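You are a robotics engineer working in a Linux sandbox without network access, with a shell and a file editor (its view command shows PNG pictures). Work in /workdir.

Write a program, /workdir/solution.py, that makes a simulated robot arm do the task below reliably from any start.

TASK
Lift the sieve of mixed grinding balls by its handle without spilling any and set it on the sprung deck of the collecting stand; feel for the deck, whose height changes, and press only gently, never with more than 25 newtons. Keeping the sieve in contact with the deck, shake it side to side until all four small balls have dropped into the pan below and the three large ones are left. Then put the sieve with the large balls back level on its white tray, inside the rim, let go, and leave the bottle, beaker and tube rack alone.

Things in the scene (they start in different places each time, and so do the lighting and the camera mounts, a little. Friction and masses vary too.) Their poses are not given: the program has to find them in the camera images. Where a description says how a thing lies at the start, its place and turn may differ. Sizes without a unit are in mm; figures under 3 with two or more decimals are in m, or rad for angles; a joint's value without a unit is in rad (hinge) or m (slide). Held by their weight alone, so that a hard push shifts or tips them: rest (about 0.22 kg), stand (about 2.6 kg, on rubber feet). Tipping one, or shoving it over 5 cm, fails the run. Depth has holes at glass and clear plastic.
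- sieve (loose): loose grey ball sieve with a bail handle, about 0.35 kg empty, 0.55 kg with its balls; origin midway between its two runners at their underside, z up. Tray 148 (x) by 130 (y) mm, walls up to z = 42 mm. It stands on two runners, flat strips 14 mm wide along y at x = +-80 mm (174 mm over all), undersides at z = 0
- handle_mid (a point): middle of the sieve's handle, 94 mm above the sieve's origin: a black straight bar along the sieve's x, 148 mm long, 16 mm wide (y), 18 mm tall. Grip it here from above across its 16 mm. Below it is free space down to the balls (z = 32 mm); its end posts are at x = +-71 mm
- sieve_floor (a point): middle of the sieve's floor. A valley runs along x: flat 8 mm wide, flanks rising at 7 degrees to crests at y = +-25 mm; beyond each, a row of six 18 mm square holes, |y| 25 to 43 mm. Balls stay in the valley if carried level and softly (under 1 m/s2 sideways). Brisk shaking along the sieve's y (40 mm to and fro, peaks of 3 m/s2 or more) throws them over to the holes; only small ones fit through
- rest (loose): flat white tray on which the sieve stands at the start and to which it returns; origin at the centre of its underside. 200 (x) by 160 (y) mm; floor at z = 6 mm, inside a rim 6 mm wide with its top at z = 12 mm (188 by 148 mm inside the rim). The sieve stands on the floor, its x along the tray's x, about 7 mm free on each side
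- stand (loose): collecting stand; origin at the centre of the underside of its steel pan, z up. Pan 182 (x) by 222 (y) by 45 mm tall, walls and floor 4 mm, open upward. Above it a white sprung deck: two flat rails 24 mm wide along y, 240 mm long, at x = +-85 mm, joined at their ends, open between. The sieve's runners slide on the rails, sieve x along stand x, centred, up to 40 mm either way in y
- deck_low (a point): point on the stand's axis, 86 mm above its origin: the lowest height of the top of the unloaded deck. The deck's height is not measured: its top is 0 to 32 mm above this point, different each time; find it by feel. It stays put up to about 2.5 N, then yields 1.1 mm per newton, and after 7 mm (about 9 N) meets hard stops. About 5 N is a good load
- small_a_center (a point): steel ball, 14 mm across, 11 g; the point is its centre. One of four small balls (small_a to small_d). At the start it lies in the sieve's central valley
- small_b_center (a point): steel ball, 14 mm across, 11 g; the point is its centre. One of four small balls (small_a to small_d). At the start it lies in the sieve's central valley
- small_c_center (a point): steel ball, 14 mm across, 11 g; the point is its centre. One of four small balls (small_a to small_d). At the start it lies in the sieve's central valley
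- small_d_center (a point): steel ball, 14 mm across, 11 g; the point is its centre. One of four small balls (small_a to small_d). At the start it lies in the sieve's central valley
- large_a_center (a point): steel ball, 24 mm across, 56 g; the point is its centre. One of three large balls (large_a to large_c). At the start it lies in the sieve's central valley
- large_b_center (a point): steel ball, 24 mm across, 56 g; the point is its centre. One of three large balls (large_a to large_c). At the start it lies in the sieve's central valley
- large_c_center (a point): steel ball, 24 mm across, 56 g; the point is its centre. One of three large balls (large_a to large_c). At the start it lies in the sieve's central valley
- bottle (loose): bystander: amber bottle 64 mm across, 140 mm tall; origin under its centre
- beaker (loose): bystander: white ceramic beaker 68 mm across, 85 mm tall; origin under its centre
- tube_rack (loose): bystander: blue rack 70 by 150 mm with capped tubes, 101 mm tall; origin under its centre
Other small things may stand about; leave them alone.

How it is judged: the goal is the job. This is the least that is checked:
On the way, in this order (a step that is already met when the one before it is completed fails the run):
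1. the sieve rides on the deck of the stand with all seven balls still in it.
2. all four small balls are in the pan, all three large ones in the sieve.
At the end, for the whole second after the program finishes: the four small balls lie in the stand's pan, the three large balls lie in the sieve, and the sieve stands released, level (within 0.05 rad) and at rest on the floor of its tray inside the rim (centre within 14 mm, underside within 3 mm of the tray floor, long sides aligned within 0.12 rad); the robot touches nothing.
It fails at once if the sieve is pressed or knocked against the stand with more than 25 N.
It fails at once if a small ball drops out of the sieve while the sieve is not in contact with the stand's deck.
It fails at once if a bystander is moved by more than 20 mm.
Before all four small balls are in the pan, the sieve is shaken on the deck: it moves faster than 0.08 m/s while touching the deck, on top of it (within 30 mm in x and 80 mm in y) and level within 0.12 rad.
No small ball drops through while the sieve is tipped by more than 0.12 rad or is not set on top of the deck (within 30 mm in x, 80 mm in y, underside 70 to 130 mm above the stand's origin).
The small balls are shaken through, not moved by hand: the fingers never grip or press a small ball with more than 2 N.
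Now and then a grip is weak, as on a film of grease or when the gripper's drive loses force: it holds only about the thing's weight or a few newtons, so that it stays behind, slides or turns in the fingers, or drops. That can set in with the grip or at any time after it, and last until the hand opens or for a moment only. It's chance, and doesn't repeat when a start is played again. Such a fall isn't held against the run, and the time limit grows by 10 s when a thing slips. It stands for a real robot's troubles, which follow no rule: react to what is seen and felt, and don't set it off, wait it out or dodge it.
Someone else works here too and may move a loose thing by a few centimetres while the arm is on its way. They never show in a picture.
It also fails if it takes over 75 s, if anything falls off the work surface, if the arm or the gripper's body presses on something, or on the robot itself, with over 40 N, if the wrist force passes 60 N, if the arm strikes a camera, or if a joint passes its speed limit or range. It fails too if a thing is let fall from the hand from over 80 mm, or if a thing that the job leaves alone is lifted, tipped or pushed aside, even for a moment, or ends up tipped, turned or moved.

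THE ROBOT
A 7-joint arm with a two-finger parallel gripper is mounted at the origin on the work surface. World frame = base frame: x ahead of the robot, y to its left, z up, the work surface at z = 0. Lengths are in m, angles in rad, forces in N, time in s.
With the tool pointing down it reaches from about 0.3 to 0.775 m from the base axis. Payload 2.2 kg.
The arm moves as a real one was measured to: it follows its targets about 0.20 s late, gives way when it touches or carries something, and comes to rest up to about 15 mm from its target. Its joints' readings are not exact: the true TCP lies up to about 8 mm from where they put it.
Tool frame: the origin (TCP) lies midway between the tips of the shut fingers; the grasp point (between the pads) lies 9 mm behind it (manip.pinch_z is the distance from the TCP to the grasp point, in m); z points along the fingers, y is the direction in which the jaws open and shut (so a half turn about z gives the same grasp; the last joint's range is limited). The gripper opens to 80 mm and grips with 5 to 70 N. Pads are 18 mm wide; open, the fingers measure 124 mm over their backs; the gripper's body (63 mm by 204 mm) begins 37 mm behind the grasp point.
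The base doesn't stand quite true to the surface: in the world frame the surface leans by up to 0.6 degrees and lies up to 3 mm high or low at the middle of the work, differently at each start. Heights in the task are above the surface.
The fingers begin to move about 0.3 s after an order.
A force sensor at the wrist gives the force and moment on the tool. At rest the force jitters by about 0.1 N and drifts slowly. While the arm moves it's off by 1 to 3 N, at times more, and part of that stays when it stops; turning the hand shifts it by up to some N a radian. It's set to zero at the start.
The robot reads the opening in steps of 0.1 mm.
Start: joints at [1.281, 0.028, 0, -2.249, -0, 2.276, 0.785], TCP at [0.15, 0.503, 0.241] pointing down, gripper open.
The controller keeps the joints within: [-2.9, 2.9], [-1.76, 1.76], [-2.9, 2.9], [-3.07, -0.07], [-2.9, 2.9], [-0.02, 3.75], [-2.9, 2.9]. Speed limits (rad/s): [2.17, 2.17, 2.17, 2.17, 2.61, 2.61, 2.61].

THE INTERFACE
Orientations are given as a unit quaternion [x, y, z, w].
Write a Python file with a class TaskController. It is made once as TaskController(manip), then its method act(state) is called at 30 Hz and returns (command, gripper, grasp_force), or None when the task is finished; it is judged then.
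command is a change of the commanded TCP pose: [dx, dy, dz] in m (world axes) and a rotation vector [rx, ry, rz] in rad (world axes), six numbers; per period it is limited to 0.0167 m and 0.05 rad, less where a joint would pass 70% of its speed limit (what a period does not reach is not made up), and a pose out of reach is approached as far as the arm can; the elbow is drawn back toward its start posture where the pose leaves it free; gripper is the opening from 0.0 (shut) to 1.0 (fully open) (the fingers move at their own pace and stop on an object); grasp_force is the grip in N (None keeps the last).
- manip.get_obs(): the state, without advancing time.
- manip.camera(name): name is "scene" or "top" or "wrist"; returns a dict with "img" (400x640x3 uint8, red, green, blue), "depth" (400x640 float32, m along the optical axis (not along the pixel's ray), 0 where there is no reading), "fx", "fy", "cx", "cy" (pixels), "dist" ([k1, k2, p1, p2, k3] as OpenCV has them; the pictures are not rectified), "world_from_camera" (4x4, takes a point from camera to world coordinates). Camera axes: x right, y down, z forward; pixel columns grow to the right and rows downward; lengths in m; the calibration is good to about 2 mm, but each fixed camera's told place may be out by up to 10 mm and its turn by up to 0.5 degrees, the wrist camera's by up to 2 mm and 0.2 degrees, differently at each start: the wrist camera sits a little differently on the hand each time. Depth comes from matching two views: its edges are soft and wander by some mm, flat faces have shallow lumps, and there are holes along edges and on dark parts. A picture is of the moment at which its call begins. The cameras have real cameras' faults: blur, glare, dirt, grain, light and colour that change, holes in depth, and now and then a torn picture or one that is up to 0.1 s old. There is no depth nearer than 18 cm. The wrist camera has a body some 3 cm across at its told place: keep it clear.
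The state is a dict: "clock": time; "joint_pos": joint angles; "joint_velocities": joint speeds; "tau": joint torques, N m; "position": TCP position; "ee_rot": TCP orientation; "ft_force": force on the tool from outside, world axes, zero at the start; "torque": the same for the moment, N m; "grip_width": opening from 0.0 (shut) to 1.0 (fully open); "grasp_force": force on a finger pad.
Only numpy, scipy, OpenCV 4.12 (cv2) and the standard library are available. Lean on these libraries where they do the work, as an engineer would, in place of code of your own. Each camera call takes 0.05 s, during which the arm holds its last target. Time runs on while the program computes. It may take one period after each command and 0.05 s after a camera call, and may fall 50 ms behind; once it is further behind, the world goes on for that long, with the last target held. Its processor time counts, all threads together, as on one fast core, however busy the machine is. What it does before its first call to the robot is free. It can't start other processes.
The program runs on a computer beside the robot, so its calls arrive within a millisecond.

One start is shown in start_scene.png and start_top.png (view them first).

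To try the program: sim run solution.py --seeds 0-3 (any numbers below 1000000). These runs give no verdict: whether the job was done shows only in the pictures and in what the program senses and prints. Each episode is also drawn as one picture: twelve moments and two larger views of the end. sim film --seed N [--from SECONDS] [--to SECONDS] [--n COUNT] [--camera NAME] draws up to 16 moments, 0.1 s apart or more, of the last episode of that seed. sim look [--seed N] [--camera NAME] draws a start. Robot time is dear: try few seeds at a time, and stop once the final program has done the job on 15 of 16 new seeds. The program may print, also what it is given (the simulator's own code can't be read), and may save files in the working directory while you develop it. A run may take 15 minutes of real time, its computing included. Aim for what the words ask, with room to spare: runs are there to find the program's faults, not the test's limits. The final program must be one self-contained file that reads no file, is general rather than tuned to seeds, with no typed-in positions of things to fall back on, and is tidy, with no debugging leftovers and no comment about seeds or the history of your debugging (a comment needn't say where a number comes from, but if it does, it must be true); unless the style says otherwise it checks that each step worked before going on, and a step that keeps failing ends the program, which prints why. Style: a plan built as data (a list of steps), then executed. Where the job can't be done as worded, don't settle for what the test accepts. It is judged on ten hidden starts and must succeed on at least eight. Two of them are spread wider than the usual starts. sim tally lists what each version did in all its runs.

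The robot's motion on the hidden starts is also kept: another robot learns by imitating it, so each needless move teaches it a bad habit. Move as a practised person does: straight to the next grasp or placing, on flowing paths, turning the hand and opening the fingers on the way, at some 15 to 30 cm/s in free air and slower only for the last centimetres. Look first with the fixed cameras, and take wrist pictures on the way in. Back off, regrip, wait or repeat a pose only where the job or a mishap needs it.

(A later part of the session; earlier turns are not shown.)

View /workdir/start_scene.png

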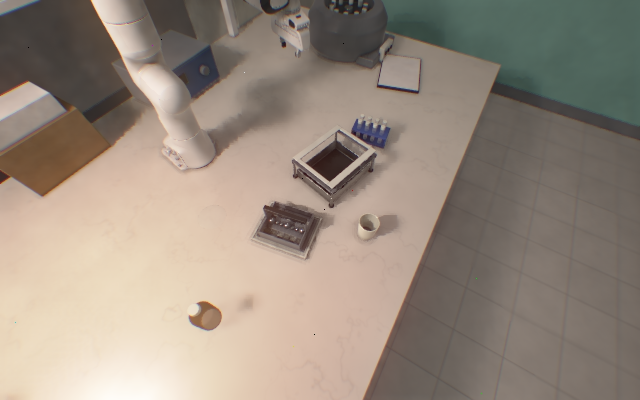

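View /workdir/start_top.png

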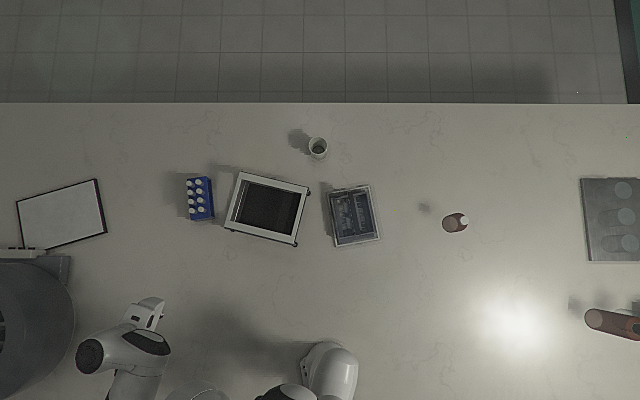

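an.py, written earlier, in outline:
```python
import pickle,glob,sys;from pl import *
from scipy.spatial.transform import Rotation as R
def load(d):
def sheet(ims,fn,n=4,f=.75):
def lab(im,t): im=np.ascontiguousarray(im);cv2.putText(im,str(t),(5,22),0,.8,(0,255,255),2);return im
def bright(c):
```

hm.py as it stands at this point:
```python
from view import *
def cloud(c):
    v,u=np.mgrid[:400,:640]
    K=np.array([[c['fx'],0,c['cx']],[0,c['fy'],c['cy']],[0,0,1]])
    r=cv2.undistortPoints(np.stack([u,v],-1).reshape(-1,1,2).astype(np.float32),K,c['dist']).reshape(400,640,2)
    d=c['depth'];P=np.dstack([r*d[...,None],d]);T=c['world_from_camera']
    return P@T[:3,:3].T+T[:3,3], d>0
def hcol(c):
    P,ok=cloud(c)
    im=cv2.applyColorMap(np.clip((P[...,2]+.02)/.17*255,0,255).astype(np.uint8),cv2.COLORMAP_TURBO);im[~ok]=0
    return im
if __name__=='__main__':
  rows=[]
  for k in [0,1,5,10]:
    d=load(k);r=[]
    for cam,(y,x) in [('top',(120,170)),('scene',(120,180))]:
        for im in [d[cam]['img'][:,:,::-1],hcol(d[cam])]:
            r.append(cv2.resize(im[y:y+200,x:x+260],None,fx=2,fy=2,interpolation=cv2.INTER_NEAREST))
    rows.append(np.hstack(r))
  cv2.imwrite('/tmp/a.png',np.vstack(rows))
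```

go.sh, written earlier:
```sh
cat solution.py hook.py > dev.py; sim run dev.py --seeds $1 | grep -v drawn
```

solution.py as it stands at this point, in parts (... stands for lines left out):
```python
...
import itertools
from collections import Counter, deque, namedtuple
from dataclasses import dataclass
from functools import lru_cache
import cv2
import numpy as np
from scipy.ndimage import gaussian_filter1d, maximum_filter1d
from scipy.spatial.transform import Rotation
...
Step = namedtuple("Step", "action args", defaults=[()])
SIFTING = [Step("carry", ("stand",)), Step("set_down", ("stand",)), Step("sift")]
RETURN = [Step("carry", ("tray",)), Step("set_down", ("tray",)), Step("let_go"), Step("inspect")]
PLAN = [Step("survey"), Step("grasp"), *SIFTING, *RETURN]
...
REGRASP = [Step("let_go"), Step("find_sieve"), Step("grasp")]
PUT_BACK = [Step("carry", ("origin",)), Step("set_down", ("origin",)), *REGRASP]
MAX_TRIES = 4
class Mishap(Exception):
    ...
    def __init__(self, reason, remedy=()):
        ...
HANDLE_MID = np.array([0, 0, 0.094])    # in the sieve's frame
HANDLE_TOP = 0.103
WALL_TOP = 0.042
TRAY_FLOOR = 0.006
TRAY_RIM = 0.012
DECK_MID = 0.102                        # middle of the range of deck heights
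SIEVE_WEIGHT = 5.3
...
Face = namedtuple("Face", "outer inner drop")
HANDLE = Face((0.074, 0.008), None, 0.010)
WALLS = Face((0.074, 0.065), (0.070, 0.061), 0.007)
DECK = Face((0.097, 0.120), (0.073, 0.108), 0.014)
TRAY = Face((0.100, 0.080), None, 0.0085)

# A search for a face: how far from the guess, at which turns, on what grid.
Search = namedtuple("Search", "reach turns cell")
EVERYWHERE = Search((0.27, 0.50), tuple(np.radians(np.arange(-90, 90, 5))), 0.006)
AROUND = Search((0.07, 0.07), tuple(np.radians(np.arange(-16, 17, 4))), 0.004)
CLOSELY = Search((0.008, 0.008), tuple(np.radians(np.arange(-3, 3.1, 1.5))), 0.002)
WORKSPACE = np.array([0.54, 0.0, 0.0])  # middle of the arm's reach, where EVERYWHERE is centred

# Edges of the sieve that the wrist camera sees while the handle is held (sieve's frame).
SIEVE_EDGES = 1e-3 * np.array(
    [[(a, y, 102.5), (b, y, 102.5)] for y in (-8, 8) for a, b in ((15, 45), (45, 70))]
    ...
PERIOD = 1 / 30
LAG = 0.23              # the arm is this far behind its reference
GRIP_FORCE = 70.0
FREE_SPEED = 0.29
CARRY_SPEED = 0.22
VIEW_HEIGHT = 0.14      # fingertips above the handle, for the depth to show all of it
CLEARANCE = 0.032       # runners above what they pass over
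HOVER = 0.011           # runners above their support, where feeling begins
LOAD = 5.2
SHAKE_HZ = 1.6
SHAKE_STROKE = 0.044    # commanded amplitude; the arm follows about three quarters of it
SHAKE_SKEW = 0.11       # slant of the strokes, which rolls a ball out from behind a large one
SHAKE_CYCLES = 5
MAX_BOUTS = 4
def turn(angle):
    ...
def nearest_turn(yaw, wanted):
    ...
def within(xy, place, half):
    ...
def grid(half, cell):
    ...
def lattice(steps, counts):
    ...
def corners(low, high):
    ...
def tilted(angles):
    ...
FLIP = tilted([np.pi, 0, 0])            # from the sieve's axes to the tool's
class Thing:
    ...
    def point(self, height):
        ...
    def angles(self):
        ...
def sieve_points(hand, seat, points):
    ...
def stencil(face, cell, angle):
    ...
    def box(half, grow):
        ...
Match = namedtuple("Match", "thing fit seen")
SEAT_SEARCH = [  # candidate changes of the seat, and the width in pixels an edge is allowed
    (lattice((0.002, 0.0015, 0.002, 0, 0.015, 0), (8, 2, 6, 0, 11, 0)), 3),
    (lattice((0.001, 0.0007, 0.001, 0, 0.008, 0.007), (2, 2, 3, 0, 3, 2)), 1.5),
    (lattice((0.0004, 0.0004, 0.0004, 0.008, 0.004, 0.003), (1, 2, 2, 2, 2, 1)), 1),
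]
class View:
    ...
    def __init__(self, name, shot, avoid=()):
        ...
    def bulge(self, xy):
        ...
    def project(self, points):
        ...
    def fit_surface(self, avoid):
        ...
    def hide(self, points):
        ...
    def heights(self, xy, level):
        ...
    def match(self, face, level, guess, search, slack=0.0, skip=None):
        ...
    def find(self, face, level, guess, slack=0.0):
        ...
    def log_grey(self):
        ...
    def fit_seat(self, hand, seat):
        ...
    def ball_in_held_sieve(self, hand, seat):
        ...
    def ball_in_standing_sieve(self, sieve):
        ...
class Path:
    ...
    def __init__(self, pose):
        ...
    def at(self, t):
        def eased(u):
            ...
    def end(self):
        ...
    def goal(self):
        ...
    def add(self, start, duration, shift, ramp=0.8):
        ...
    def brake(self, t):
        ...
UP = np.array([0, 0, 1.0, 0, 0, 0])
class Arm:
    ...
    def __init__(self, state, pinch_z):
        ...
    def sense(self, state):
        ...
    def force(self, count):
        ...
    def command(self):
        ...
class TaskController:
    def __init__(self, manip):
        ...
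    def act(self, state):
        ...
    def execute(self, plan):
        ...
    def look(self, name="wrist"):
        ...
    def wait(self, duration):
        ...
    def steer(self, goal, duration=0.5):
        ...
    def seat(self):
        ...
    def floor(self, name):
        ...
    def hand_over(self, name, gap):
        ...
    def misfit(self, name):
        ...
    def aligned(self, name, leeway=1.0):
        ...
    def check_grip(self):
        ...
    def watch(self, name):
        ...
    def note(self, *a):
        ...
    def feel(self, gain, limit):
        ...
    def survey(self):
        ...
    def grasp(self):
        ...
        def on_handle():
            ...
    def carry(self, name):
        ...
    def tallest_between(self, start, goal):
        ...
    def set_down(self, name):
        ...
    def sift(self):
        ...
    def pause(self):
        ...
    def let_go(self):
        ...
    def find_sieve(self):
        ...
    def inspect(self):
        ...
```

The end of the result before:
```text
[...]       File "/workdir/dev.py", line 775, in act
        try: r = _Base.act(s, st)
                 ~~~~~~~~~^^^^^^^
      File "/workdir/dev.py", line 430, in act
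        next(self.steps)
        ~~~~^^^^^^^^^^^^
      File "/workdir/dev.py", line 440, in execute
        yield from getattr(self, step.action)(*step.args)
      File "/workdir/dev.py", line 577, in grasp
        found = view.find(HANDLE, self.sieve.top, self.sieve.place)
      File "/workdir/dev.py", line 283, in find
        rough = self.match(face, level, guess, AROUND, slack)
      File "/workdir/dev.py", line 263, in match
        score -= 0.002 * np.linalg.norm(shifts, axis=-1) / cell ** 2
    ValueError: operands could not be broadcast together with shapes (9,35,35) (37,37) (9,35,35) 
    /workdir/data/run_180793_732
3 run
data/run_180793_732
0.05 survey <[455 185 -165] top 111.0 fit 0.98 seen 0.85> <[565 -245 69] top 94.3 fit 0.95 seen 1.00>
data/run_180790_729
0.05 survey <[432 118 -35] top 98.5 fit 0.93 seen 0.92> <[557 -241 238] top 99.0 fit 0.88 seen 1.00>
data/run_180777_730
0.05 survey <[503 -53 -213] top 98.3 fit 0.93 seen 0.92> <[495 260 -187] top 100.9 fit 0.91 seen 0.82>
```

```bash
cd /workdir; rm -r data/run_1807*; sed -i 's/Search((0.27, 0.50)/Search((0.27, 0.498)/; s/Search((0.07, 0.07)/Search((0.072, 0.072)/' solution.py
bash go.sh 1-3; for d in $(ls -td data/run_* | head -3); do echo $d; cat $d/notes; done
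```

```text
seed 1: ran (29.27 s, 0.17 s of it while the program computed)
  peaks (forces smoothed over 0.04 s; joint_speed as a share of its limit): {'wrist_N': 7.98, 'joint_speed': 0.38}
  printed:
    /workdir/dev.py:280: RuntimeWarning: Mean of empty slice.
      return Match(Thing(place, self.plane, top), fit, seen[on].mean())
    numpy/_core/_methods.py:144: RuntimeWarning: invalid value encountered in scalar divide
      ret = ret.dtype.type(ret / rcount)
    15.3 s, sift: the sieve has slipped in the fingers
    19.6 s, grasp: the wrist camera does not show the handle
    22.4 s, grasp: the wrist camera does not show the handle
    25.1 s, grasp: the wrist camera does not show the handle
    27.9 s, grasp: the wrist camera does not show the handle
    Giving up: the wrist camera does not show the handle
    /workdir/data/run_181678_642
seed 2: ran (23.52 s, 0.05 s of it while the program computed)
  peaks (forces smoothed over 0.04 s; joint_speed as a share of its limit): {'wrist_N': 7.1, 'joint_speed': 0.27}; upsets: ['stand was moved 19 mm at 7.7 s']
  printed:
    /workdir/dev.py:280: RuntimeWarning: Mean of empty slice.
      return Match(Thing(place, self.plane, top), fit, seen[on].mean())
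    numpy/_core/_methods.py:144: RuntimeWarning: invalid value encountered in scalar divide
      ret = ret.dtype.type(ret / rcount)
    Done: the small balls are sifted out and the sieve is back on its tray.
    /workdir/data/run_181624_643
seed 3: ran (30.13 s, 0.07 s of it while the program computed)
  peaks (forces smoothed over 0.04 s; joint_speed as a share of its limit): {'wrist_N': 9.31, 'joint_speed': 0.41}; upsets: ['stand was moved 25 mm at 1.6 s']
  printed:
    /workdir/dev.py:280: RuntimeWarning: Mean of empty slice.
      return Match(Thing(place, self.plane, top), fit, seen[on].mean())
    numpy/_core/_methods.py:144: RuntimeWarning: invalid value encountered in scalar divide
      ret = ret.dtype.type(ret / rcount)
    15.7 s, sift: the sieve has slipped in the fingers
    20.4 s, grasp: the wrist camera does not show the handle
    23.2 s, grasp: the wrist camera does not show the handle
    25.9 s, grasp: the wrist camera does not show the handle
    28.8 s, grasp: the wrist camera does not show the handle
    Giving up: the wrist camera does not show the handle
    /workdir/data/run_181711_645
3 run
data/run_181711_645
0.05 survey <[455 185 -165] top 111.0 fit 0.98 seen 0.85> <[565 -245 69] top 94.3 fit 0.95 seen 1.00>
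3.37 grasp <[560 -243 69] top 109.3 fit 0.91 seen 0.81> [523 -190 264 -7.4 1.4 147]
3.58 grasp <[567 -244 54] top 109.3 fit 0.96 seen 0.80> [545 -228 261 -10.4 10.0 89]
3.80 grasp <[569 -245 52] top 109.4 fit 0.99 seen 0.86> [555 -242 245 -7.7 18.0 67]
4.02 grasp <[568 -245 56] top 109.3 fit 1.00 seen 0.85> [561 -242 213 -6.4 10.1 59]
4.23 grasp <[491 -216 30] top 45.6 fit 0.00 seen 0.90> [566 -242 167 -7.3 2.9 53]
4.45 grasp <[571 -244 60] top 47.7 fit 0.95 seen 0.34> [567 -243 123 -9.6 -0.4 52]
5.72 seat [-2.5 0.0 4.6 0.0 10.1 0.0] [-3.5 -1.4 3.6 -8.0 -9.9 -4.0] [-2.9 -1.4 4.6 -8.0 2.1 -7.0]
5.97 watch [-2.9 -1.3 3.6 -8.0 -1.9 -4.0] 0.63 None [182 -406 -111 231]
6.22 watch [-2.9 -1.4 4.0 -8.0 2.1 -3.0] 0.63 None [183 -407 -109 234]
6.47 watch [-2.9 -1.0 3.2 -8.0 -1.9 -4.0] 0.63 None [185 -408 -80 235]
6.72 watch [-3.9 -0.9 2.8 -8.0 -26 -4.0] 0.66 None [186 -406 -21 235]
6.97 watch [-2.9 -0.9 4.0 -8.0 2.1 -3.0] 0.68 None [182 -403 17.5 230]
7.22 watch [-2.9 -1.2 3.4 -8.0 -1.9 0.0] 0.68 None [176 -384 23 216]
7.47 watch [-2.9 -1.2 3.6 -8.0 -1.9 0.0] 0.68 None [159 -340 21 196]
7.72 watch [-2.5 -0.8 3.6 -8.0 6.1 0.0] 0.67 None [136 -286 24 171]
7.97 watch [-2.5 -1.1 4.4 -8.0 6.1 0.0] 0.68 None [112 -235 25 141]
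8.22 watch [-2.5 -1.0 4.6 -8.0 6.1 -3.0] 0.68 None [87 -184 26 113]
8.47 watch [-2.9 -0.9 3.4 -8.0 2.1 -4.0] 0.70 None [63 -134 27 83]
8.72 watch [-2.5 -0.9 4.4 -8.0 6.1 -3.0] 0.74 <[477 112 -103] top 114.5 fit 0.02 seen 0.20> [39 -84 27 57]
8.97 watch [-2.5 -0.8 4.0 -8.0 6.1 0.0] 0.68 <[453 165 -26] top 114.5 fit 0.37 seen 0.19> [16.0 -38 27 35]
9.22 watch [-2.5 -1.2 4.0 -8.0 6.1 3.0] 0.64 <[450 206 -128] top 114.7 fit 0.89 seen 0.19> [10.5 -28 29 -13.6]
9.47 watch [-3.5 -0.9 3.0 -8.0 -9.9 -7.0] 0.61 <[448 209 -149] top 114.8 fit 0.93 seen 0.21> [10.1 -24 29 -0.3]
9.72 watch [-3.5 -0.9 3.8 -8.0 -13.9 -4.0] 0.63 <[447 211 -154] top 114.8 fit 0.88 seen 0.31> [5.3 -16.8 19.1 12.0]
9.97 watch [-2.5 -0.9 4.8 0.0 6.1 -10.0] 0.64 <[445 213 -155] top 114.7 fit 0.82 seen 0.29> [-0.5 -7.0 11.1 10.8]
10.22 watch [-2.9 -0.8 3.0 -8.0 2.1 0.0] 0.63 <[445 214 -152] top 114.7 fit 0.84 seen 0.29> [-0.7 -5.7 10.7 4.6]
10.47 watch [-2.5 -0.8 3.8 -8.0 6.1 -3.0] 0.64 <[445 214 -153] top 114.8 fit 0.83 seen 0.29> [-0.6 -5.4 10.2 4.8]
10.72 watch [-2.5 -1.1 4.0 -8.0 6.1 -3.0] 0.63 <[445 214 -153] top 114.8 fit 0.83 seen 0.28> [-2.2 -3.4 10.1 4.6]
10.97 watch [-2.5 -0.8 4.2 -8.0 6.1 -4.0] 0.63 <[446 214 -153] top 114.8 fit 0.83 seen 0.28> [-2.9 -2.0 9.6 1.0]
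11.22 watch [-2.5 -0.8 4.6 -8.0 6.1 -7.0] 0.61 <[447 214 -151] top 114.8 fit 0.84 seen 0.27> [-3.2 -1.0 4.5 -4.0]
11.47 watch [-2.9 -1.2 3.4 -8.0 -4.9 0.0] 0.65 <[447 213 -151] top 114.7 fit 0.85 seen 0.26> [-2.2 0.3 -0.4 -5.5]
11.72 watch [-2.5 -1.1 4.6 -8.0 6.1 0.0] 0.65 <[447 214 -151] top 114.0 fit 0.83 seen 0.26> [-0.7 0.6 -0.2 -1.6]
11.97 watch [-2.5 -1.0 4.0 -8.0 6.1 0.0] 0.66 <[447 213 -145] top 112.2 fit 0.75 seen 0.25> [-0.6 1.4 -1.0 -7.8]
12.00 down [-0.6 1.5 -1.2 -7.8] [-48 297 28] -5.37
15.65 watch [-2.5 -1.2 4.6 8.0 -135 0.0] 0.62 <[449 213 -152] top 113.1 fit 0.88 seen 0.20> [3.9 0.8 -12.8 -5.5]
15.70 watch [-3.5 -1.1 11.0 0.0 -53 7.0] 0.52 <[449 213 -151] top 113.1 fit 0.87 seen 0.20> [3.7 0.6 -12.7 -7.2]
19.48 grasp <[546 -250 -160] top 109.3 fit 0.00 seen 0.99> [537 -182 276 -22 -18.2 19.2]
19.70 grasp <[562 -230 194] top 109.3 fit 0.00 seen 0.99> [551 -223 265 -22 -18.4 39]
19.92 grasp <[568 -253 336] top 109.3 fit 0.00 seen 0.99> [558 -241 248 -18.7 -13.5 49]
20.13 grasp <[567 -240 291] top 109.3 fit 0.00 seen 0.99> [565 -242 215 -15.8 -13.0 55]
22.30 grasp <[576 -195 117] top 109.3 fit 0.00 seen 0.98> [574 -267 314 4.1 9.8 66]
22.52 grasp <[568 -245 26] top 109.3 fit 0.00 seen 1.00> [574 -255 278 -0.9 2.1 64]
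22.73 grasp <[568 -243 29] top 109.3 fit 0.00 seen 1.00> [572 -248 247 -6.5 -6.6 64]
22.95 grasp <[565 -236 200] top 109.3 fit 0.00 seen 0.99> [570 -246 212 -14.7 -12.8 64]
25.08 grasp <[571 -248 217] top 109.3 fit 0.00 seen 1.00> [574 -268 313 6.9 8.3 59]
25.30 grasp <[573 -242 -221] top 109.3 fit 0.00 seen 0.99> [574 -257 278 3.2 -0.3 72]
25.52 grasp <[569 -253 -108] top 109.3 fit 0.00 seen 0.99> [572 -249 247 -3.3 -8.4 75]
25.73 grasp <[565 -228 -219] top 109.3 fit 0.00 seen 0.98> [569 -248 212 -9.2 -15.6 74]
27.90 grasp <[555 -265 -107] top 109.3 fit 0.00 seen 0.99> [574 -270 314 7.2 7.8 61]
28.12 grasp <[568 -245 -102] top 109.3 fit 0.00 seen 1.00> [574 -257 278 2.5 -0.0 76]
28.33 grasp <[567 -243 336] top 109.3 fit 0.00 seen 1.00> [572 -249 247 -4.2 -7.9 78]
28.55 grasp <[569 -252 93] top 109.3 fit 0.00 seen 1.00> [569 -248 212 -9.5 -15.4 76]
data/run_181678_642
0.05 survey <[432 118 -35] top 98.5 fit 0.93 seen 0.92> <[557 -241 238] top 99.0 fit 0.88 seen 1.00>
3.33 grasp <[569 -258 237] top 109.0 fit 0.98 seen 0.82> [514 -184 264 -7.5 2.1 308]
3.55 grasp <[566 -261 235] top 108.9 fit 0.99 seen 0.83> [536 -223 262 -9.4 11.5 257]
3.77 grasp <[569 -261 237] top 109.0 fit 0.97 seen 0.85> [551 -244 249 -9.7 17.9 235]
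3.98 grasp <[567 -262 236] top 109.1 fit 0.99 seen 0.87> [559 -255 218 -5.1 26 232]
4.20 grasp <[480 -239 226] top 46.5 fit 0.01 seen 0.93> [564 -259 171 -7.3 27 233]
4.42 grasp <[564 -240 249] top 47.6 fit 0.59 seen 0.46> [567 -260 127 -10.2 24 235]
5.68 seat [-3.1 0.0 4.4 0.0 13.0 0.0] [-3.1 -0.3 3.0 0.0 9.0 0.0] [-3.1 0.8 2.8 -16.0 9.0 -4.0]
5.93 watch [-3.1 0.8 3.0 -16.0 9.0 -4.0] 0.64 None [148 -374 -96 282]
6.18 watch [-3.1 0.9 3.0 -8.0 9.0 -7.0] 0.63 None [148 -375 -94 285]
6.43 watch [-3.1 0.5 3.0 -8.0 9.0 3.0] 0.65 None [150 -376 -66 288]
6.68 watch [-3.1 0.5 3.0 -8.0 9.0 3.0] 0.67 None [149 -375 -10.2 296]
6.93 watch [-3.1 0.6 3.0 -8.0 9.0 0.0] 0.71 None [147 -370 21 289]
7.18 watch [-3.1 0.6 3.0 -8.0 9.0 0.0] 0.71 None [140 -347 20 259]
7.43 watch [-3.1 0.7 3.0 -8.0 9.0 0.0] 0.68 None [124 -300 19.5 224]
7.68 watch [-3.1 0.7 3.0 -8.0 9.0 0.0] 0.69 None [104 -244 22 190]
7.93 watch [-3.1 0.4 3.4 -8.0 9.0 3.0] 0.72 None [82 -192 23 154]
8.18 watch [-3.1 0.4 3.4 -8.0 9.0 3.0] 0.72 None [59 -140 24 119]
8.43 watch [-3.1 0.5 3.4 -8.0 9.0 0.0] 0.69 <[457 47 79] top 102.4 fit 0.52 seen 0.18> [37 -89 25 84]
8.68 watch [-3.1 0.5 3.4 -8.0 9.0 0.0] 0.66 <[448 99 -30] top 102.5 fit 0.88 seen 0.17> [1.1 -23 24 44]
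8.92 watch [-3.1 -0.3 3.4 0.0 9.0 3.0] 0.64 <[447 107 -34] top 102.6 fit 0.78 seen 0.36> [-9.9 -5.6 25 29]
9.17 watch [-3.1 -0.2 3.8 0.0 9.0 -3.0] 0.68 <[449 108 -27] top 102.6 fit 0.88 seen 0.41> [-11.6 -2.4 25 10.8]
9.40 watch [-3.1 0.6 3.4 -8.0 9.0 -3.0] 0.66 <[447 108 -25] top 102.7 fit 0.77 seen 0.43> [-6.5 -7.2 22 -9.0]
9.65 watch [-3.1 -0.5 4.0 0.0 9.0 -3.0] 0.65 <[448 108 -21] top 102.7 fit 0.80 seen 0.29> [-6.7 -4.5 12.0 -10.2]
9.90 watch [-3.1 -0.2 3.4 0.0 5.0 -4.0] 0.63 <[450 108 -23] top 102.6 fit 0.82 seen 0.28> [-8.3 -2.2 8.6 -8.5]
10.15 watch [-3.1 -0.6 3.4 0.0 9.0 3.0] 0.65 <[450 108 -24] top 102.7 fit 0.80 seen 0.29> [-6.8 -1.7 9.7 -7.9]
10.40 watch [-3.1 -0.5 3.8 0.0 9.0 0.0] 0.69 <[447 108 -20] top 102.7 fit 0.81 seen 0.30> [-0.6 -0.7 10.6 -10.4]
10.68 watch [-3.1 -0.5 3.8 0.0 9.0 0.0] 0.69 <[448 108 -21] top 102.5 fit 0.83 seen 0.29> [1.0 -0.1 9.0 -8.5]
10.93 watch [-3.1 -0.5 3.8 0.0 9.0 0.0] 0.69 <[449 108 -22] top 102.7 fit 0.83 seen 0.27> [-0.9 0.2 3.3 -3.3]
11.18 watch [-3.1 -0.1 3.0 0.0 1.0 0.0] 0.68 <[449 108 -23] top 102.4 fit 0.83 seen 0.27> [-0.0 0.9 -0.2 0.4]
11.43 watch [-3.1 -0.2 3.2 0.0 9.0 0.0] 0.68 <[449 108 -22] top 101.6 fit 0.81 seen 0.27> [0.9 1.7 -1.1 0.2]
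11.60 down [1.4 1.7 -2.4 0.4] [139 259 19.5] -6.11
15.25 watch [-3.1 0.6 3.2 -8.0 -70 0.0] 0.64 <[453 107 -20] top 100.2 fit 0.79 seen 0.24> [4.0 -0.3 -7.7 18.7]
15.30 watch [-3.1 0.7 2.8 -8.0 -70 0.0] 0.64 <[453 107 -24] top 100.2 fit 0.85 seen 0.25> [4.1 0.2 -7.5 22]
18.75 grasp <[557 -279 499] top 109.1 fit 0.00 seen 0.99> [535 -203 280 -27 5.7 189]
18.97 grasp <[562 -258 177] top 109.1 fit 0.00 seen 1.00> [551 -243 269 -27 4.8 219]
19.18 grasp <[566 -256 257] top 109.1 fit 0.00 seen 0.99> [559 -260 251 -21 11.3 233]
19.40 grasp <[566 -260 -36] top 109.1 fit 0.00 seen 0.99> [565 -261 217 -17.0 11.9 239]
21.53 grasp <[567 -264 -17.9] top 109.1 fit 0.00 seen 0.99> [577 -285 308 8.5 15.3 254]
21.75 grasp <[558 -254 245] top 109.1 fit 0.00 seen 0.99> [575 -274 278 2.7 14.7 255]
21.97 grasp <[567 -259 106] top 109.1 fit 0.00 seen 1.00> [571 -266 248 -4.5 10.5 254]
22.18 grasp <[564 -262 205] top 109.1 fit 0.00 seen 0.99> [569 -264 212 -12.3 6.4 253]
24.28 grasp <[562 -266 209] top 109.1 fit 0.00 seen 1.00> [577 -284 308 13.1 11.7 239]
24.50 grasp <[569 -254 -2.9] top 109.1 fit 0.00 seen 0.99> [575 -274 278 8.4 10.0 254]
24.72 grasp <[567 -261 518] top 109.1 fit 0.00 seen 0.99> [571 -266 248 -0.9 7.7 257]
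24.93 grasp <[570 -269 390] top 109.1 fit 0.00 seen 0.99> [569 -264 212 -8.9 3.7 255]
27.03 grasp <[567 -260 213] top 109.1 fit 0.00 seen 1.00> [576 -287 308 5.7 18.0 241]
27.25 grasp <[567 -262 212] top 109.1 fit 0.00 seen 0.99> [574 -274 278 4.5 13.2 256]
27.47 grasp <[568 -261 418] top 109.1 fit 0.00 seen 1.00> [571 -266 248 -0.1 6.8 259]
27.68 grasp <[570 -267 345] top 109.1 fit 0.00 seen 1.00> [569 -264 212 -5.5 0.8 257]
data/run_181624_643
0.05 survey <[503 -53 -213] top 98.3 fit 0.93 seen 0.92> <[495 260 -187] top 100.9 fit 0.91 seen 0.82>
1.87 grasp <[466 271 -183] top 109.0 fit 0.82 seen 0.97> [438 289 260 9.4 -20 51]
2.08 grasp <[488 265 -194] top 108.9 fit 0.97 seen 0.98> [473 264 259 -0.2 -28 -90]
2.30 grasp <[490 264 -188] top 109.0 fit 0.99 seen 0.99> [481 258 247 -11.8 -18.2 -156]
2.52 grasp <[490 264 -186] top 109.0 fit 0.99 seen 0.98> [475 267 218 -5.0 -16.5 -171]
2.73 grasp <[422 309 -157] top 44.7 fit 0.01 seen 0.90> [482 265 173 -1.8 -17.5 -197]
2.95 grasp <[490 265 -185] top 47.4 fit 0.70 seen 0.48> [486 262 129 -2.7 -15.5 -200]
4.22 seat [1.3 0.0 1.3 0.0 -6.9 0.0] [-1.7 -1.4 0.5 -8.0 -9.9 4.0] [-1.7 -1.4 0.5 -8.0 -9.9 4.0]
4.47 watch [-1.7 -1.3 0.5 -8.0 -9.9 0.0] 0.52 None [-83 306 -95 21]
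4.72 watch [-1.7 -1.0 -0.1 -8.0 -9.9 4.0] 0.54 None [-82 307 -93 25]
4.97 watch [-1.7 -0.9 -0.5 -8.0 -5.9 4.0] 0.56 None [-80 310 -67 39]
5.22 watch [-1.7 -1.0 -1.1 0.0 -5.9 7.0] 0.65 None [-78 312 -12.1 45]
5.47 watch [-1.7 -1.0 -0.9 0.0 -5.9 7.0] 0.69 None [-77 305 19.5 47]
5.72 watch [-3.1 3.4 -0.3 0.0 -8.9 7.0] 0.65 None [-68 281 22 23]
5.97 watch [-2.7 -1.0 -0.9 0.0 -22 3.0] 0.65 None [-54 232 21 7.2]
6.22 watch [-2.7 -1.0 -0.9 0.0 -24 3.0] 0.60 None [-39 176 23 -5.9]
6.47 watch [-1.7 -1.0 -0.5 0.0 -9.9 4.0] 0.61 None [-27 122 24 -10.5]
6.72 watch [-2.3 -1.0 -0.5 -8.0 -17.9 3.0] 0.59 <[503 -50 -170] top 102.9 fit 0.90 seen 0.29> [-7.0 65 24 -55]
6.97 watch [-1.9 -1.0 -0.9 0.0 -13.9 3.0] 0.59 <[502 -54 -194] top 103.0 fit 0.90 seen 0.28> [-1.6 24 24 -31]
7.22 watch [-1.9 -1.3 0.1 0.0 -9.9 7.0] 0.60 <[502 -54 -201] top 103.1 fit 0.93 seen 0.27> [1.2 6.2 24 0.3]
7.47 watch [-1.9 -1.0 -0.9 -8.0 -9.9 7.0] 0.61 <[501 -55 -199] top 103.0 fit 0.90 seen 0.30> [0.3 3.9 21 9.4]
7.72 watch [-1.5 -1.3 -0.3 -8.0 -5.9 11.0] 0.60 <[502 -56 -201] top 103.0 fit 0.88 seen 0.30> [-3.4 2.2 14.8 8.7]
7.97 watch [-1.9 -0.9 -0.7 -8.0 -9.9 7.0] 0.62 <[520 -64 -204] top 103.0 fit 0.92 seen 0.26> [-22 5.8 11.6 10.0]
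8.22 watch [-1.5 -0.9 -0.1 -8.0 -5.9 4.0] 0.62 <[520 -64 -205] top 103.0 fit 0.91 seen 0.26> [-21 5.4 12.0 8.5]
8.47 watch [-1.9 -1.2 -0.1 -8.0 -9.9 7.0] 0.59 <[519 -65 -201] top 103.0 fit 0.87 seen 0.27> [-15.7 2.7 11.3 -2.0]
8.72 watch [-1.9 -0.8 -0.9 -8.0 -9.9 7.0] 0.58 <[519 -65 -204] top 103.0 fit 0.79 seen 0.30> [-5.9 -0.2 10.8 -2.7]
8.97 watch [-1.9 -0.8 -0.9 -8.0 -9.9 7.0] 0.61 <[517 -65 -201] top 102.9 fit 0.80 seen 0.30> [0.1 0.3 9.1 -2.0]
9.22 watch [-1.9 -1.1 -0.7 -8.0 -9.9 7.0] 0.61 <[516 -65 -201] top 103.0 fit 0.81 seen 0.30> [2.3 0.2 7.7 -1.1]
9.47 watch [-1.9 -1.1 -0.7 -8.0 -9.9 7.0] 0.62 <[518 -65 -202] top 103.0 fit 0.81 seen 0.28> [-1.4 -0.1 2.9 1.5]
9.72 watch [-1.5 -1.1 0.3 0.0 -5.9 3.0] 0.60 <[519 -66 -204] top 103.0 fit 0.83 seen 0.27> [-0.7 0.2 -1.2 3.4]
9.97 watch [-1.5 -1.1 0.1 0.0 -5.9 7.0] 0.61 <[519 -66 -200] top 102.5 fit 0.78 seen 0.27> [0.8 0.3 -1.0 0.1]
10.17 down [1.3 0.3 -2.7 0.3] [183 140 16.2] -5.24
13.82 watch [-1.9 -1.8 0.1 -8.0 2.1 0.0] 0.56 <[520 -67 -200] top 99.6 fit 0.70 seen 0.27> [8.0 -2.3 -4.1 10.9]
13.87 watch [-1.9 -1.8 0.1 -8.0 2.1 0.0] 0.56 <[520 -67 -201] top 99.5 fit 0.70 seen 0.27> [6.0 -2.3 -0.8 8.6]
14.12 watch [-1.9 -1.7 -0.3 -8.0 -1.9 0.0] 0.56 None [98 -322 90 -6.2]
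14.37 watch [-1.5 -1.4 0.7 -8.0 2.1 -4.0] 0.55 None [98 -321 94 -5.5]
14.62 watch [-1.9 -1.3 0.3 -8.0 -0.9 0.0] 0.59 None [96 -319 109 -3.3]
14.87 watch [-1.9 -1.3 -0.3 -8.0 -0.9 3.0] 0.63 None [94 -313 122 -8.8]
15.12 watch [-1.9 -1.2 -0.3 -8.0 -0.9 3.0] 0.63 None [89 -288 123 -8.7]
15.37 watch [-1.5 -1.2 0.1 -8.0 3.1 -3.0] 0.62 None [77 -239 123 -4.6]
15.62 watch [-1.9 -1.2 -0.3 -8.0 -4.9 -3.0] 0.60 None [60 -184 124 -7.1]
15.87 watch [-1.9 -1.2 -0.3 -8.0 -4.9 0.0] 0.65 None [40 -134 124 -4.8]
16.12 watch [-1.9 -1.2 -0.3 -8.0 -4.9 0.0] 0.64 <[505 262 -180] top 8.5 fit 0.26 seen 0.03> [19.5 -85 128 4.6]
16.37 watch [-1.5 -1.2 -0.3 -8.0 3.1 3.0] 0.64 <[496 337 99] top 12.0 fit 0.50 seen 0.11> [4.2 -39 130 10.1]
16.62 watch [-1.9 -0.8 -0.7 -8.0 -0.9 0.0] 0.65 <[480 210 -179] top 11.4 fit 0.51 seen 0.05> [-2.6 -10.5 128 9.4]
16.87 watch [-1.9 -1.2 -0.7 -8.0 -4.9 0.0] 0.67 <[482 222 -187] top 10.7 fit 0.53 seen 0.06> [-4.0 -3.6 120 6.3]
17.12 watch [-1.9 -0.8 -1.1 -8.0 -4.9 0.0] 0.67 <[482 227 -187] top 11.1 fit 0.60 seen 0.06> [-0.6 -2.7 94 2.2]
17.37 watch [-1.9 -1.1 -1.1 -8.0 -0.9 0.0] 0.65 <[485 242 -173] top 11.6 fit 0.72 seen 0.05> [1.1 21 51 -12.1]
17.62 watch [-1.9 -0.7 -1.5 -8.0 -0.9 0.0] 0.63 <[481 256 -167] top 6.5 fit 0.76 seen 0.02> [0.9 22 19.5 -12.5]
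17.87 watch [-1.9 -1.1 -1.5 -8.0 -4.9 7.0] 0.58 <[473 265 -19.2] top 11.0 fit 0.15 seen 0.01> [3.0 13.1 9.3 -23]
18.12 watch [-1.9 -0.7 -1.3 -8.0 -4.9 -3.0] 0.54 <[492 266 -187] top 11.9 fit 0.91 seen 0.03> [4.6 4.4 5.7 -22]
18.37 watch [-1.9 -0.7 -1.3 -8.0 -0.9 -4.0] 0.55 <[488 267 -189] top 11.8 fit 0.90 seen 0.03> [5.1 -22 8.1 0.6]
18.62 watch [-2.9 -1.0 -1.7 -8.0 -25 0.0] 0.52 <[485 267 -189] top 11.9 fit 0.96 seen 0.04> [6.5 -24 10.4 9.7]
18.87 watch [-1.9 -1.0 -0.7 -8.0 -0.9 0.0] 0.59 <[475 261 -384] top 12.1 fit 0.43 seen 0.01> [1.8 -16.7 11.3 27]
19.12 watch [-1.5 -1.7 -1.7 -8.0 -3.9 -3.0] 0.57 <[458 260 -153] top 13.4 fit 0.68 seen 0.00> [-3.7 -5.0 13.2 33]
20.25 down [1.2 0.7 -2.2 -1.0] [70 32 12.1] -4.80
22.13 inspect <[490 264 -185] top 15.6 fit 0.93 seen 0.59> <[489 264 -197] top 109.0 fit 0.99 seen 1.00>
```

```bash
cd /workdir; cat > a2.py <<'E'
from an import *;from solution import *
def shake(dn,a,b,yaw):
    log,pics=load(dn);cmd=np.cumsum([l['u'][:3] for l in log],0)+log[0]['position']
    g=lambda k:np.array([l[k] for l in log]);t=g('clock');k=(t>a)&(t<b);p=g('position');p0=p[k][0]
    P=(p-p0)[k,:2]@turn(yaw)*1e3;C=(cmd-p0)[k,:2]@turn(yaw)*1e3
    Rr=R.from_quat(g('ee_rot'))
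    return [('x',t[k],np.c_[P[:,0],C[:,0]]),('z',t[k],np.c_[(p-p0)[k,2],(cmd-p0)[k,2]]*1e3),('Fz',t[k],g('ft_force')[k,2]),('Ty,Tz',t[k],Rr.inv().apply(g('torque'))[k,1:]),('ang',t[k],(Rr*FLIP).as_euler('xyz')[k]-[0,0,yaw]),('y',t[k],np.c_[P[:,1],C[:,1]])]
if __name__=='__main__':
  plot(shake('181711',11,16,-.15)+shake('181678',10.6,15.5,-.02)[:4],'/tmp/b.png',1300,150)
  from hm import hcol
  log,pics=load('181624');ims=[]
  for n,o,c in pics:
    if 16<o['clock']<17.6:
        v=View(n,c);im=cv2.applyColorMap(np.clip(np.nan_to_num(v.height+.005)/.035*255,0,255).astype(np.uint8),cv2.COLORMAP_TURBO);im[np.isnan(v.height)]=255;ims+=[bright(c),im]
  sheet(ims,'/tmp/a.png',4,.75)
E
python3 a2.py
```

View /tmp/a.png

View /tmp/b.png

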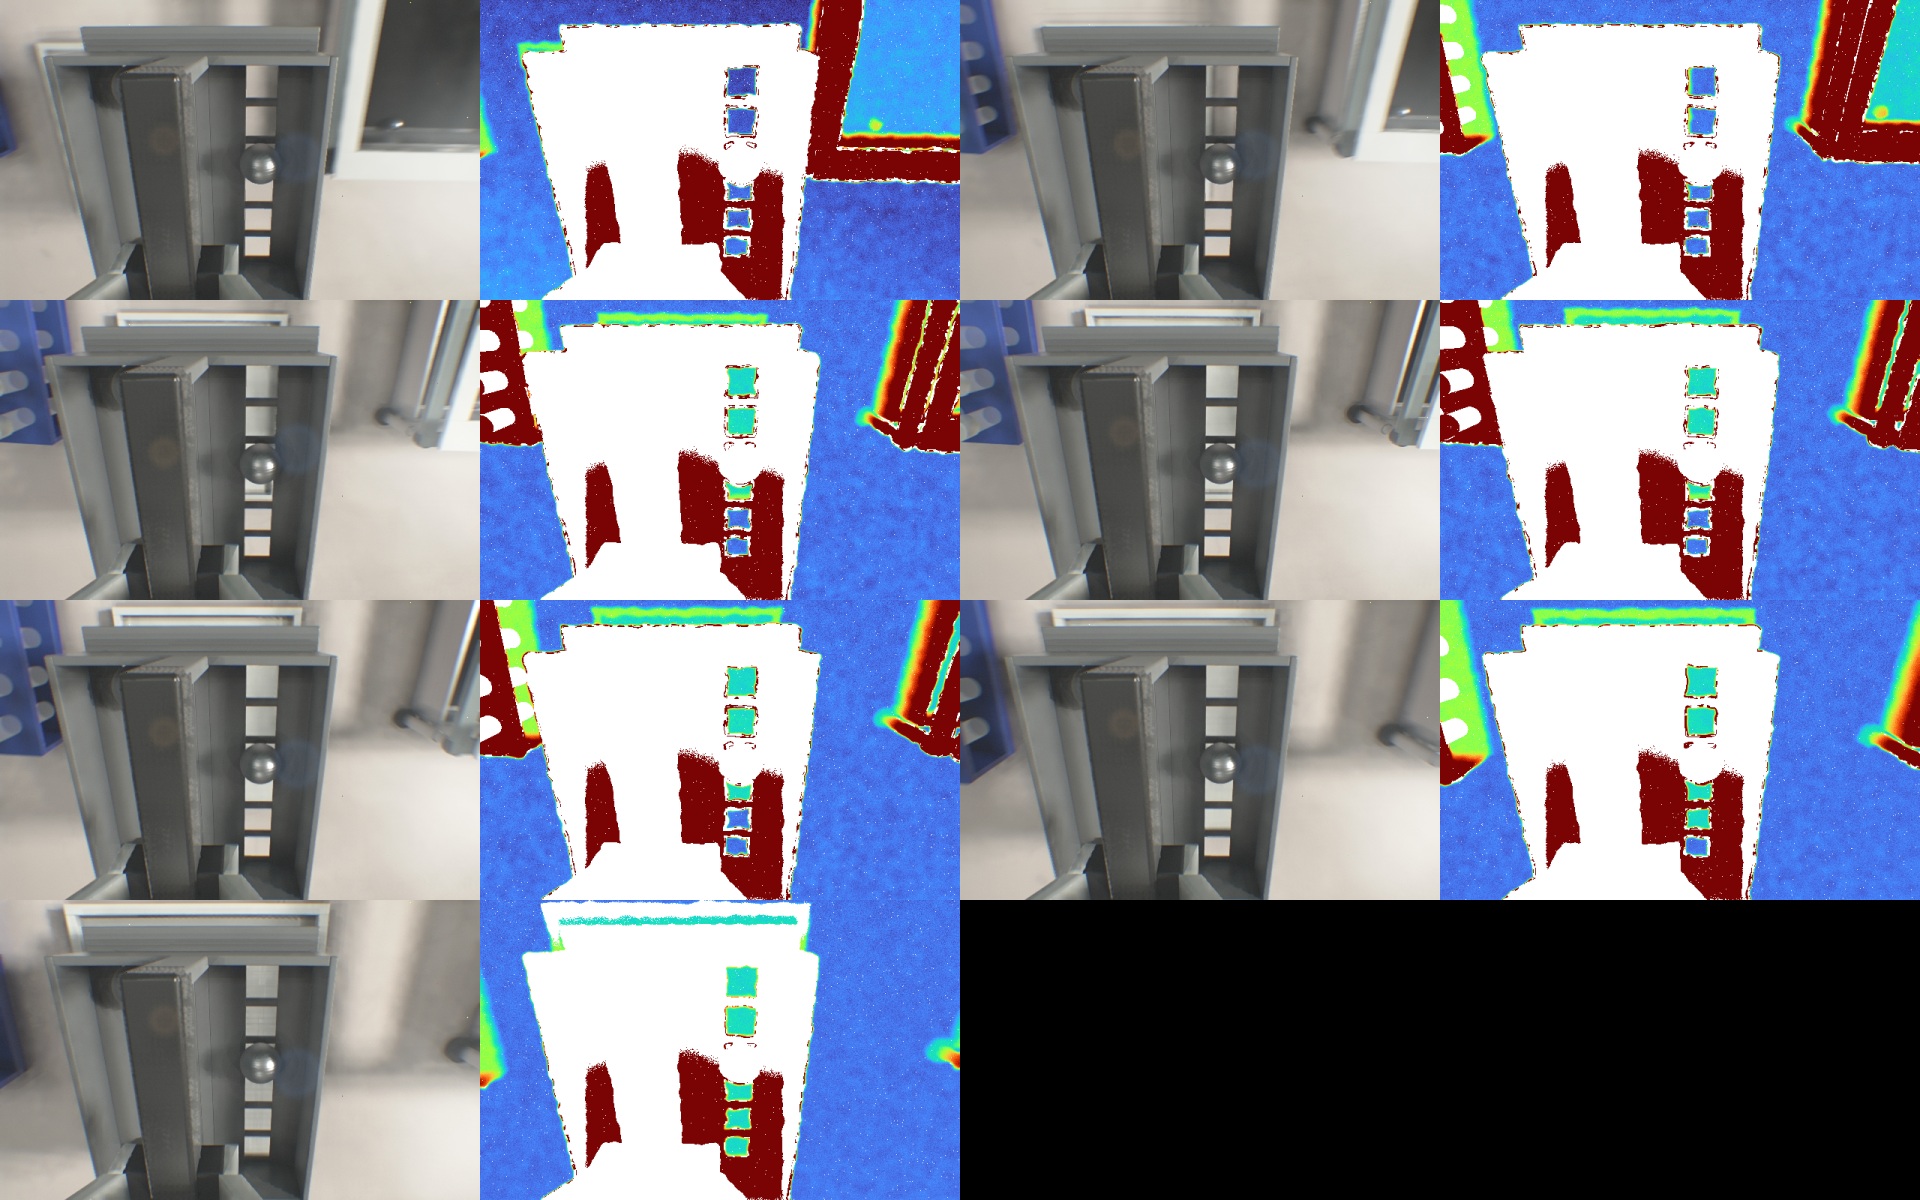

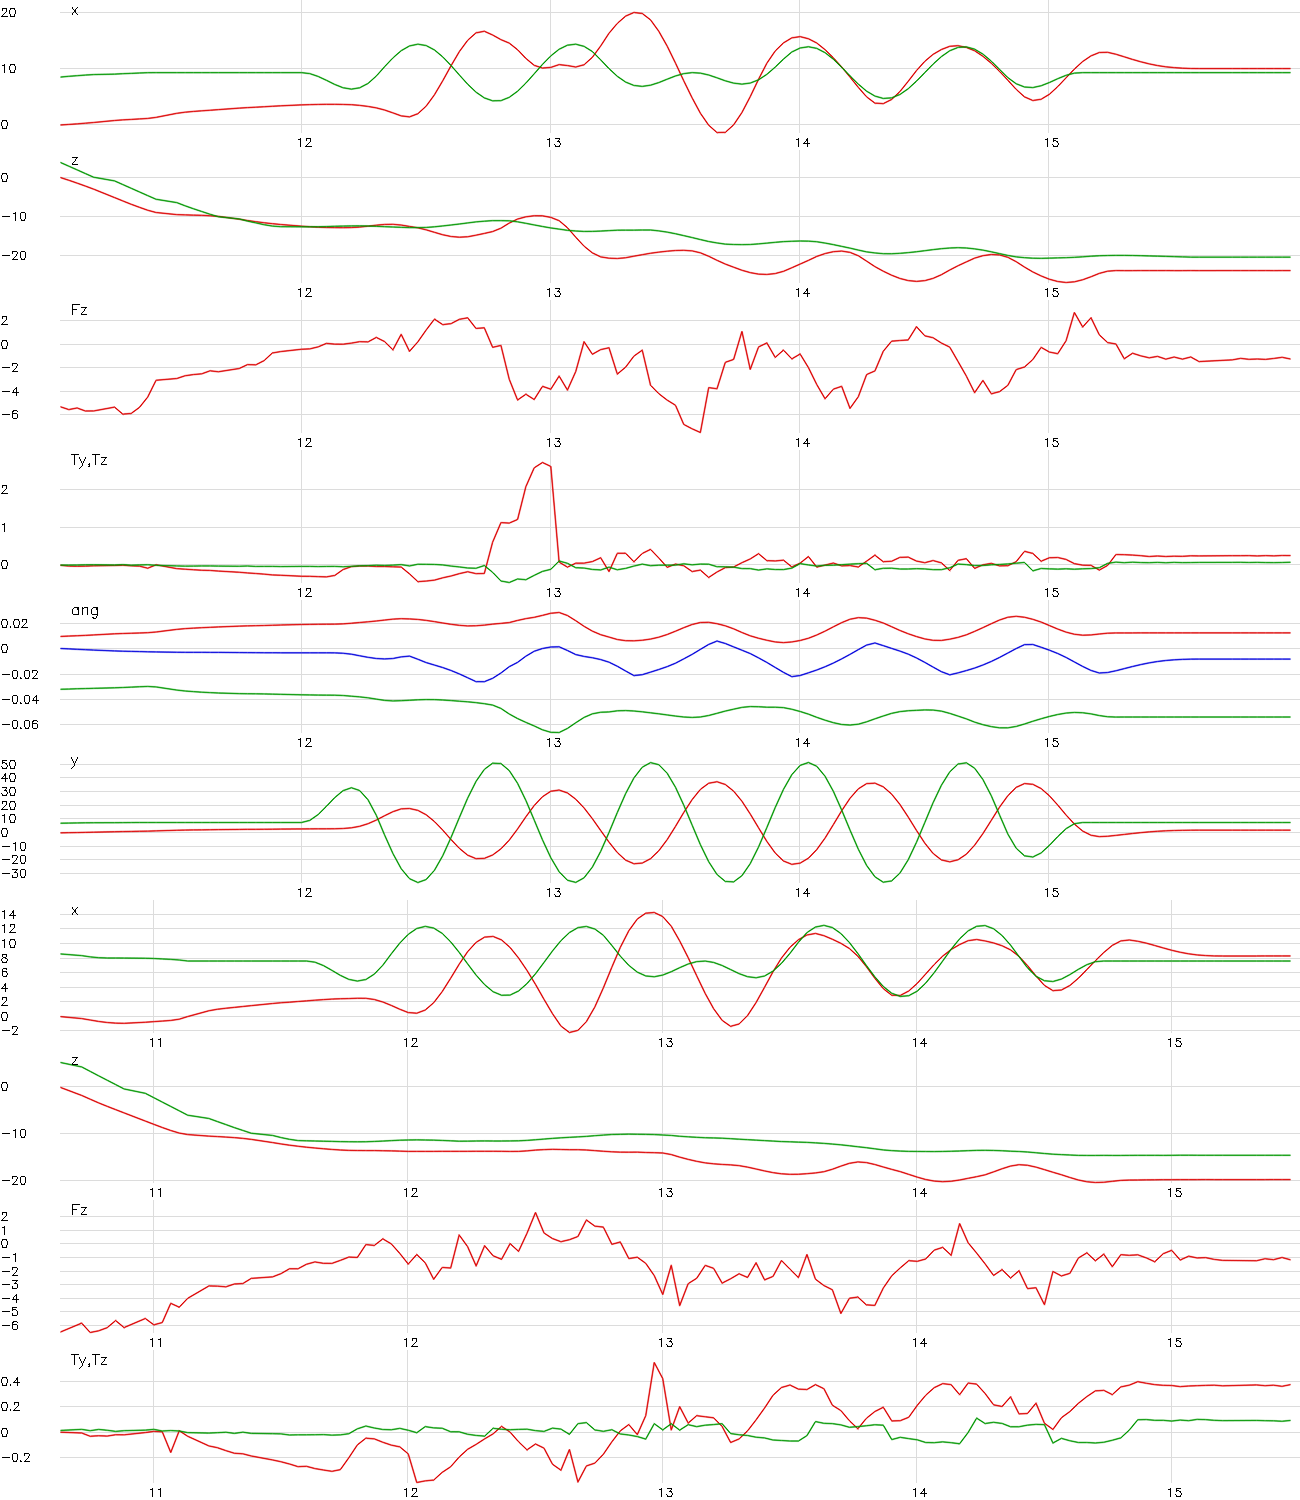

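```bash
cd /workdir; cat > kin.py <<'E'
from an import *
DH=[(0,.333,0),(0,0,-np.pi/2),(0,.316,np.pi/2),(.0825,0,np.pi/2),(-.0825,.384,-np.pi/2),(0,0,np.pi/2),(.088,0,np.pi/2)]
def fk(q):
    T=np.eye(4);ax=[];og=[]
    for (a,d,al),t in zip(DH,q):
        ca,sa,c,s=np.cos(al),np.sin(al),np.cos(t),np.sin(t)
        T=T@np.array([[c,-s,0,a],[s*ca,c*ca,-sa,-d*sa],[s*sa,c*sa,ca,d*ca],[0,0,0,1]]);ax.append(T[:3,2]);og.append(T[:3,3])
    p=T[:3,3]+T[:3,2]*.2192;ax=np.array(ax)
    return p,T[:3,:3]@R.from_euler('z',-np.pi/4).as_matrix(),np.r_[np.cross(ax,p-og).T,ax.T]
if __name__=='__main__':
  np.set_printoptions(precision=3,suppress=True,linewidth=200)
  def do(log,a,b,f,U):
    t=np.array([l['clock'] for l in log]);k=(t>a)&(t<=a+round((b-a)*f)/f);q=np.array([l['joint_pos'] for l in log])[k];t=t[k];U=U[k]
    A=np.c_[np.cos(2*np.pi*f*t),-np.sin(2*np.pi*f*t),np.ones(len(t)),t-t.mean()];ph=lambda y:(lambda w:w[0]+1j*w[1])(np.linalg.lstsq(A,y,rcond=None)[0])
    J=fk(q.mean(0))[2];qc=np.linalg.pinv(J)@ph(U);qa=ph(q)
    print('f',f,'q',q.mean(0));print('  cmd amp',abs(qc),'\n  gain',abs(qa/qc),'\n  lag',(-np.angle(qa/qc))%(2*np.pi)/2/np.pi/f,'\n  F amp',abs(ph(np.array([l['ft_force'] for l in log])[k])))
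  for dn,a,b in(('174771',18.7,20.2),('174594',16.5,18),('181711',13.9,14.9),('181678',13.5,14.5),('181678',12.1,12.8),('181624',12,13.2)):
    log,_=load(dn);l=log[200];print(fk(l['joint_pos'])[0]-l['position'])
    do(log,a,b,1.6,np.cumsum([l['u'] for l in log],0))
  for f in('0.468','0.432'):
    log,pics,info=pickle.load(open(f'data/ex1_{f}.pkl','rb'));U=np.array([np.r_[l['cmd'],0,0,0] for l in log])
    do(log,15.7,17.8,1.5,U);do(log,20.2,21.8,2,U)
E
python3 kin.py
```

```text
[-0. -0.  0.]
f 1.6 q [ 0.252 -0.048  0.015 -2.543  0.015  2.502  1.098]
  cmd amp [0.046 0.036 0.051 0.045 0.002 0.007 0.096] 
  gain [0.84  0.184 0.81  0.279 0.077 0.035 0.612] 
  lag [0.281 0.28  0.241 0.255 0.094 0.173 0.259] 
  F amp [1.172 7.241 0.182]
[ 0. -0.  0.]
f 1.6 q [-0.1    0.091 -0.01  -2.361  0.018  2.459  0.863]
  cmd amp [0.05  0.012 0.04  0.016 0.007 0.003 0.095] 
  gain [0.842 0.028 0.812 0.177 0.003 0.116 0.58 ] 
  lag [0.278 0.285 0.241 0.275 0.274 0.007 0.259] 
  F amp [0.695 7.158 0.797]
[-0. -0.  0.]
f 1.6 q [ 0.4    0.059  0.052 -2.409 -0.037  2.52   1.425]
  cmd amp [0.034 0.065 0.028 0.09  0.013 0.027 0.071] 
  gain [0.848 0.44  0.855 0.395 0.    0.066 0.563] 
  lag [0.284 0.289 0.248 0.265 0.239 0.282 0.265] 
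  F amp [0.631 5.806 2.57 ]
[ 0. -0.  0.]
f 1.6 q [ 0.204 -0.011  0.035 -2.499  0.003  2.519  1.03 ]
  cmd amp [0.04  0.037 0.041 0.048 0.006 0.011 0.085] 
  gain [0.906 0.274 0.862 0.299 0.    0.121 0.642] 
  lag [0.29  0.289 0.251 0.259 0.091 0.295 0.264] 
  F amp [0.593 7.363 1.575]
[ 0. -0.  0.]
f 1.6 q [ 0.176 -0.029  0.058 -2.506  0.003  2.507  1.026]
  cmd amp [0.045 0.017 0.049 0.021 0.004 0.003 0.097] 
  gain [0.648 0.128 0.7   0.145 0.073 0.008 0.52 ] 
  lag [0.281 0.275 0.241 0.27  0.24  0.027 0.254] 
  F amp [1.229 7.125 0.186]
[-0. -0. -0.]
f 1.6 q [-0.079  0.126 -0.047 -2.295  0.03   2.444  0.836]
  cmd amp [0.045 0.018 0.032 0.026 0.008 0.007 0.082] 
  gain [0.894 0.077 0.871 0.148 0.    0.    0.614] 
  lag [0.29  0.297 0.252 0.258 0.284 0.045 0.269] 
  F amp [1.024 6.882 0.479]
f 1.5 q [-0.306 -0.006 -0.036 -2.366 -0.003  2.364  0.34 ]
  cmd amp [0.022 0.029 0.023 0.036 0.002 0.007 0.046] 
  gain [0.84  0.104 0.839 0.244 0.001 0.018 0.503] 
  lag [0.277 0.297 0.237 0.267 0.437 0.43  0.269] 
  F amp [0.438 2.327 0.531]
f 2 q [-0.336 -0.007 -0.007 -2.367 -0.003  2.363  0.34 ]
  cmd amp [0.02  0.026 0.02  0.032 0.    0.006 0.04 ] 
  gain [0.532 0.035 0.597 0.144 0.001 0.    0.269] 
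  lag [0.271 0.25  0.236 0.238 0.222 0.401 0.257] 
  F amp [0.714 2.543 0.362]
f 1.5 q [ 0.191 -0.139  0.075 -2.523  0.024  2.387  1.071]
  cmd amp [0.023 0.021 0.03  0.023 0.004 0.002 0.05 ] 
  gain [0.82  0.028 0.832 0.157 0.187 0.    0.552] 
  lag [0.275 0.282 0.239 0.268 0.206 0.395 0.267] 
  F amp [0.565 2.552 0.348]
f 2 q [ 0.248 -0.141  0.018 -2.525  0.012  2.387  1.081]
  cmd amp [0.021 0.019 0.026 0.021 0.005 0.002 0.043] 
  gain [0.539 0.002 0.589 0.079 0.115 0.    0.315] 
  lag [0.268 0.212 0.235 0.241 0.226 0.466 0.254] 
  F amp [0.654 2.534 0.121]
```

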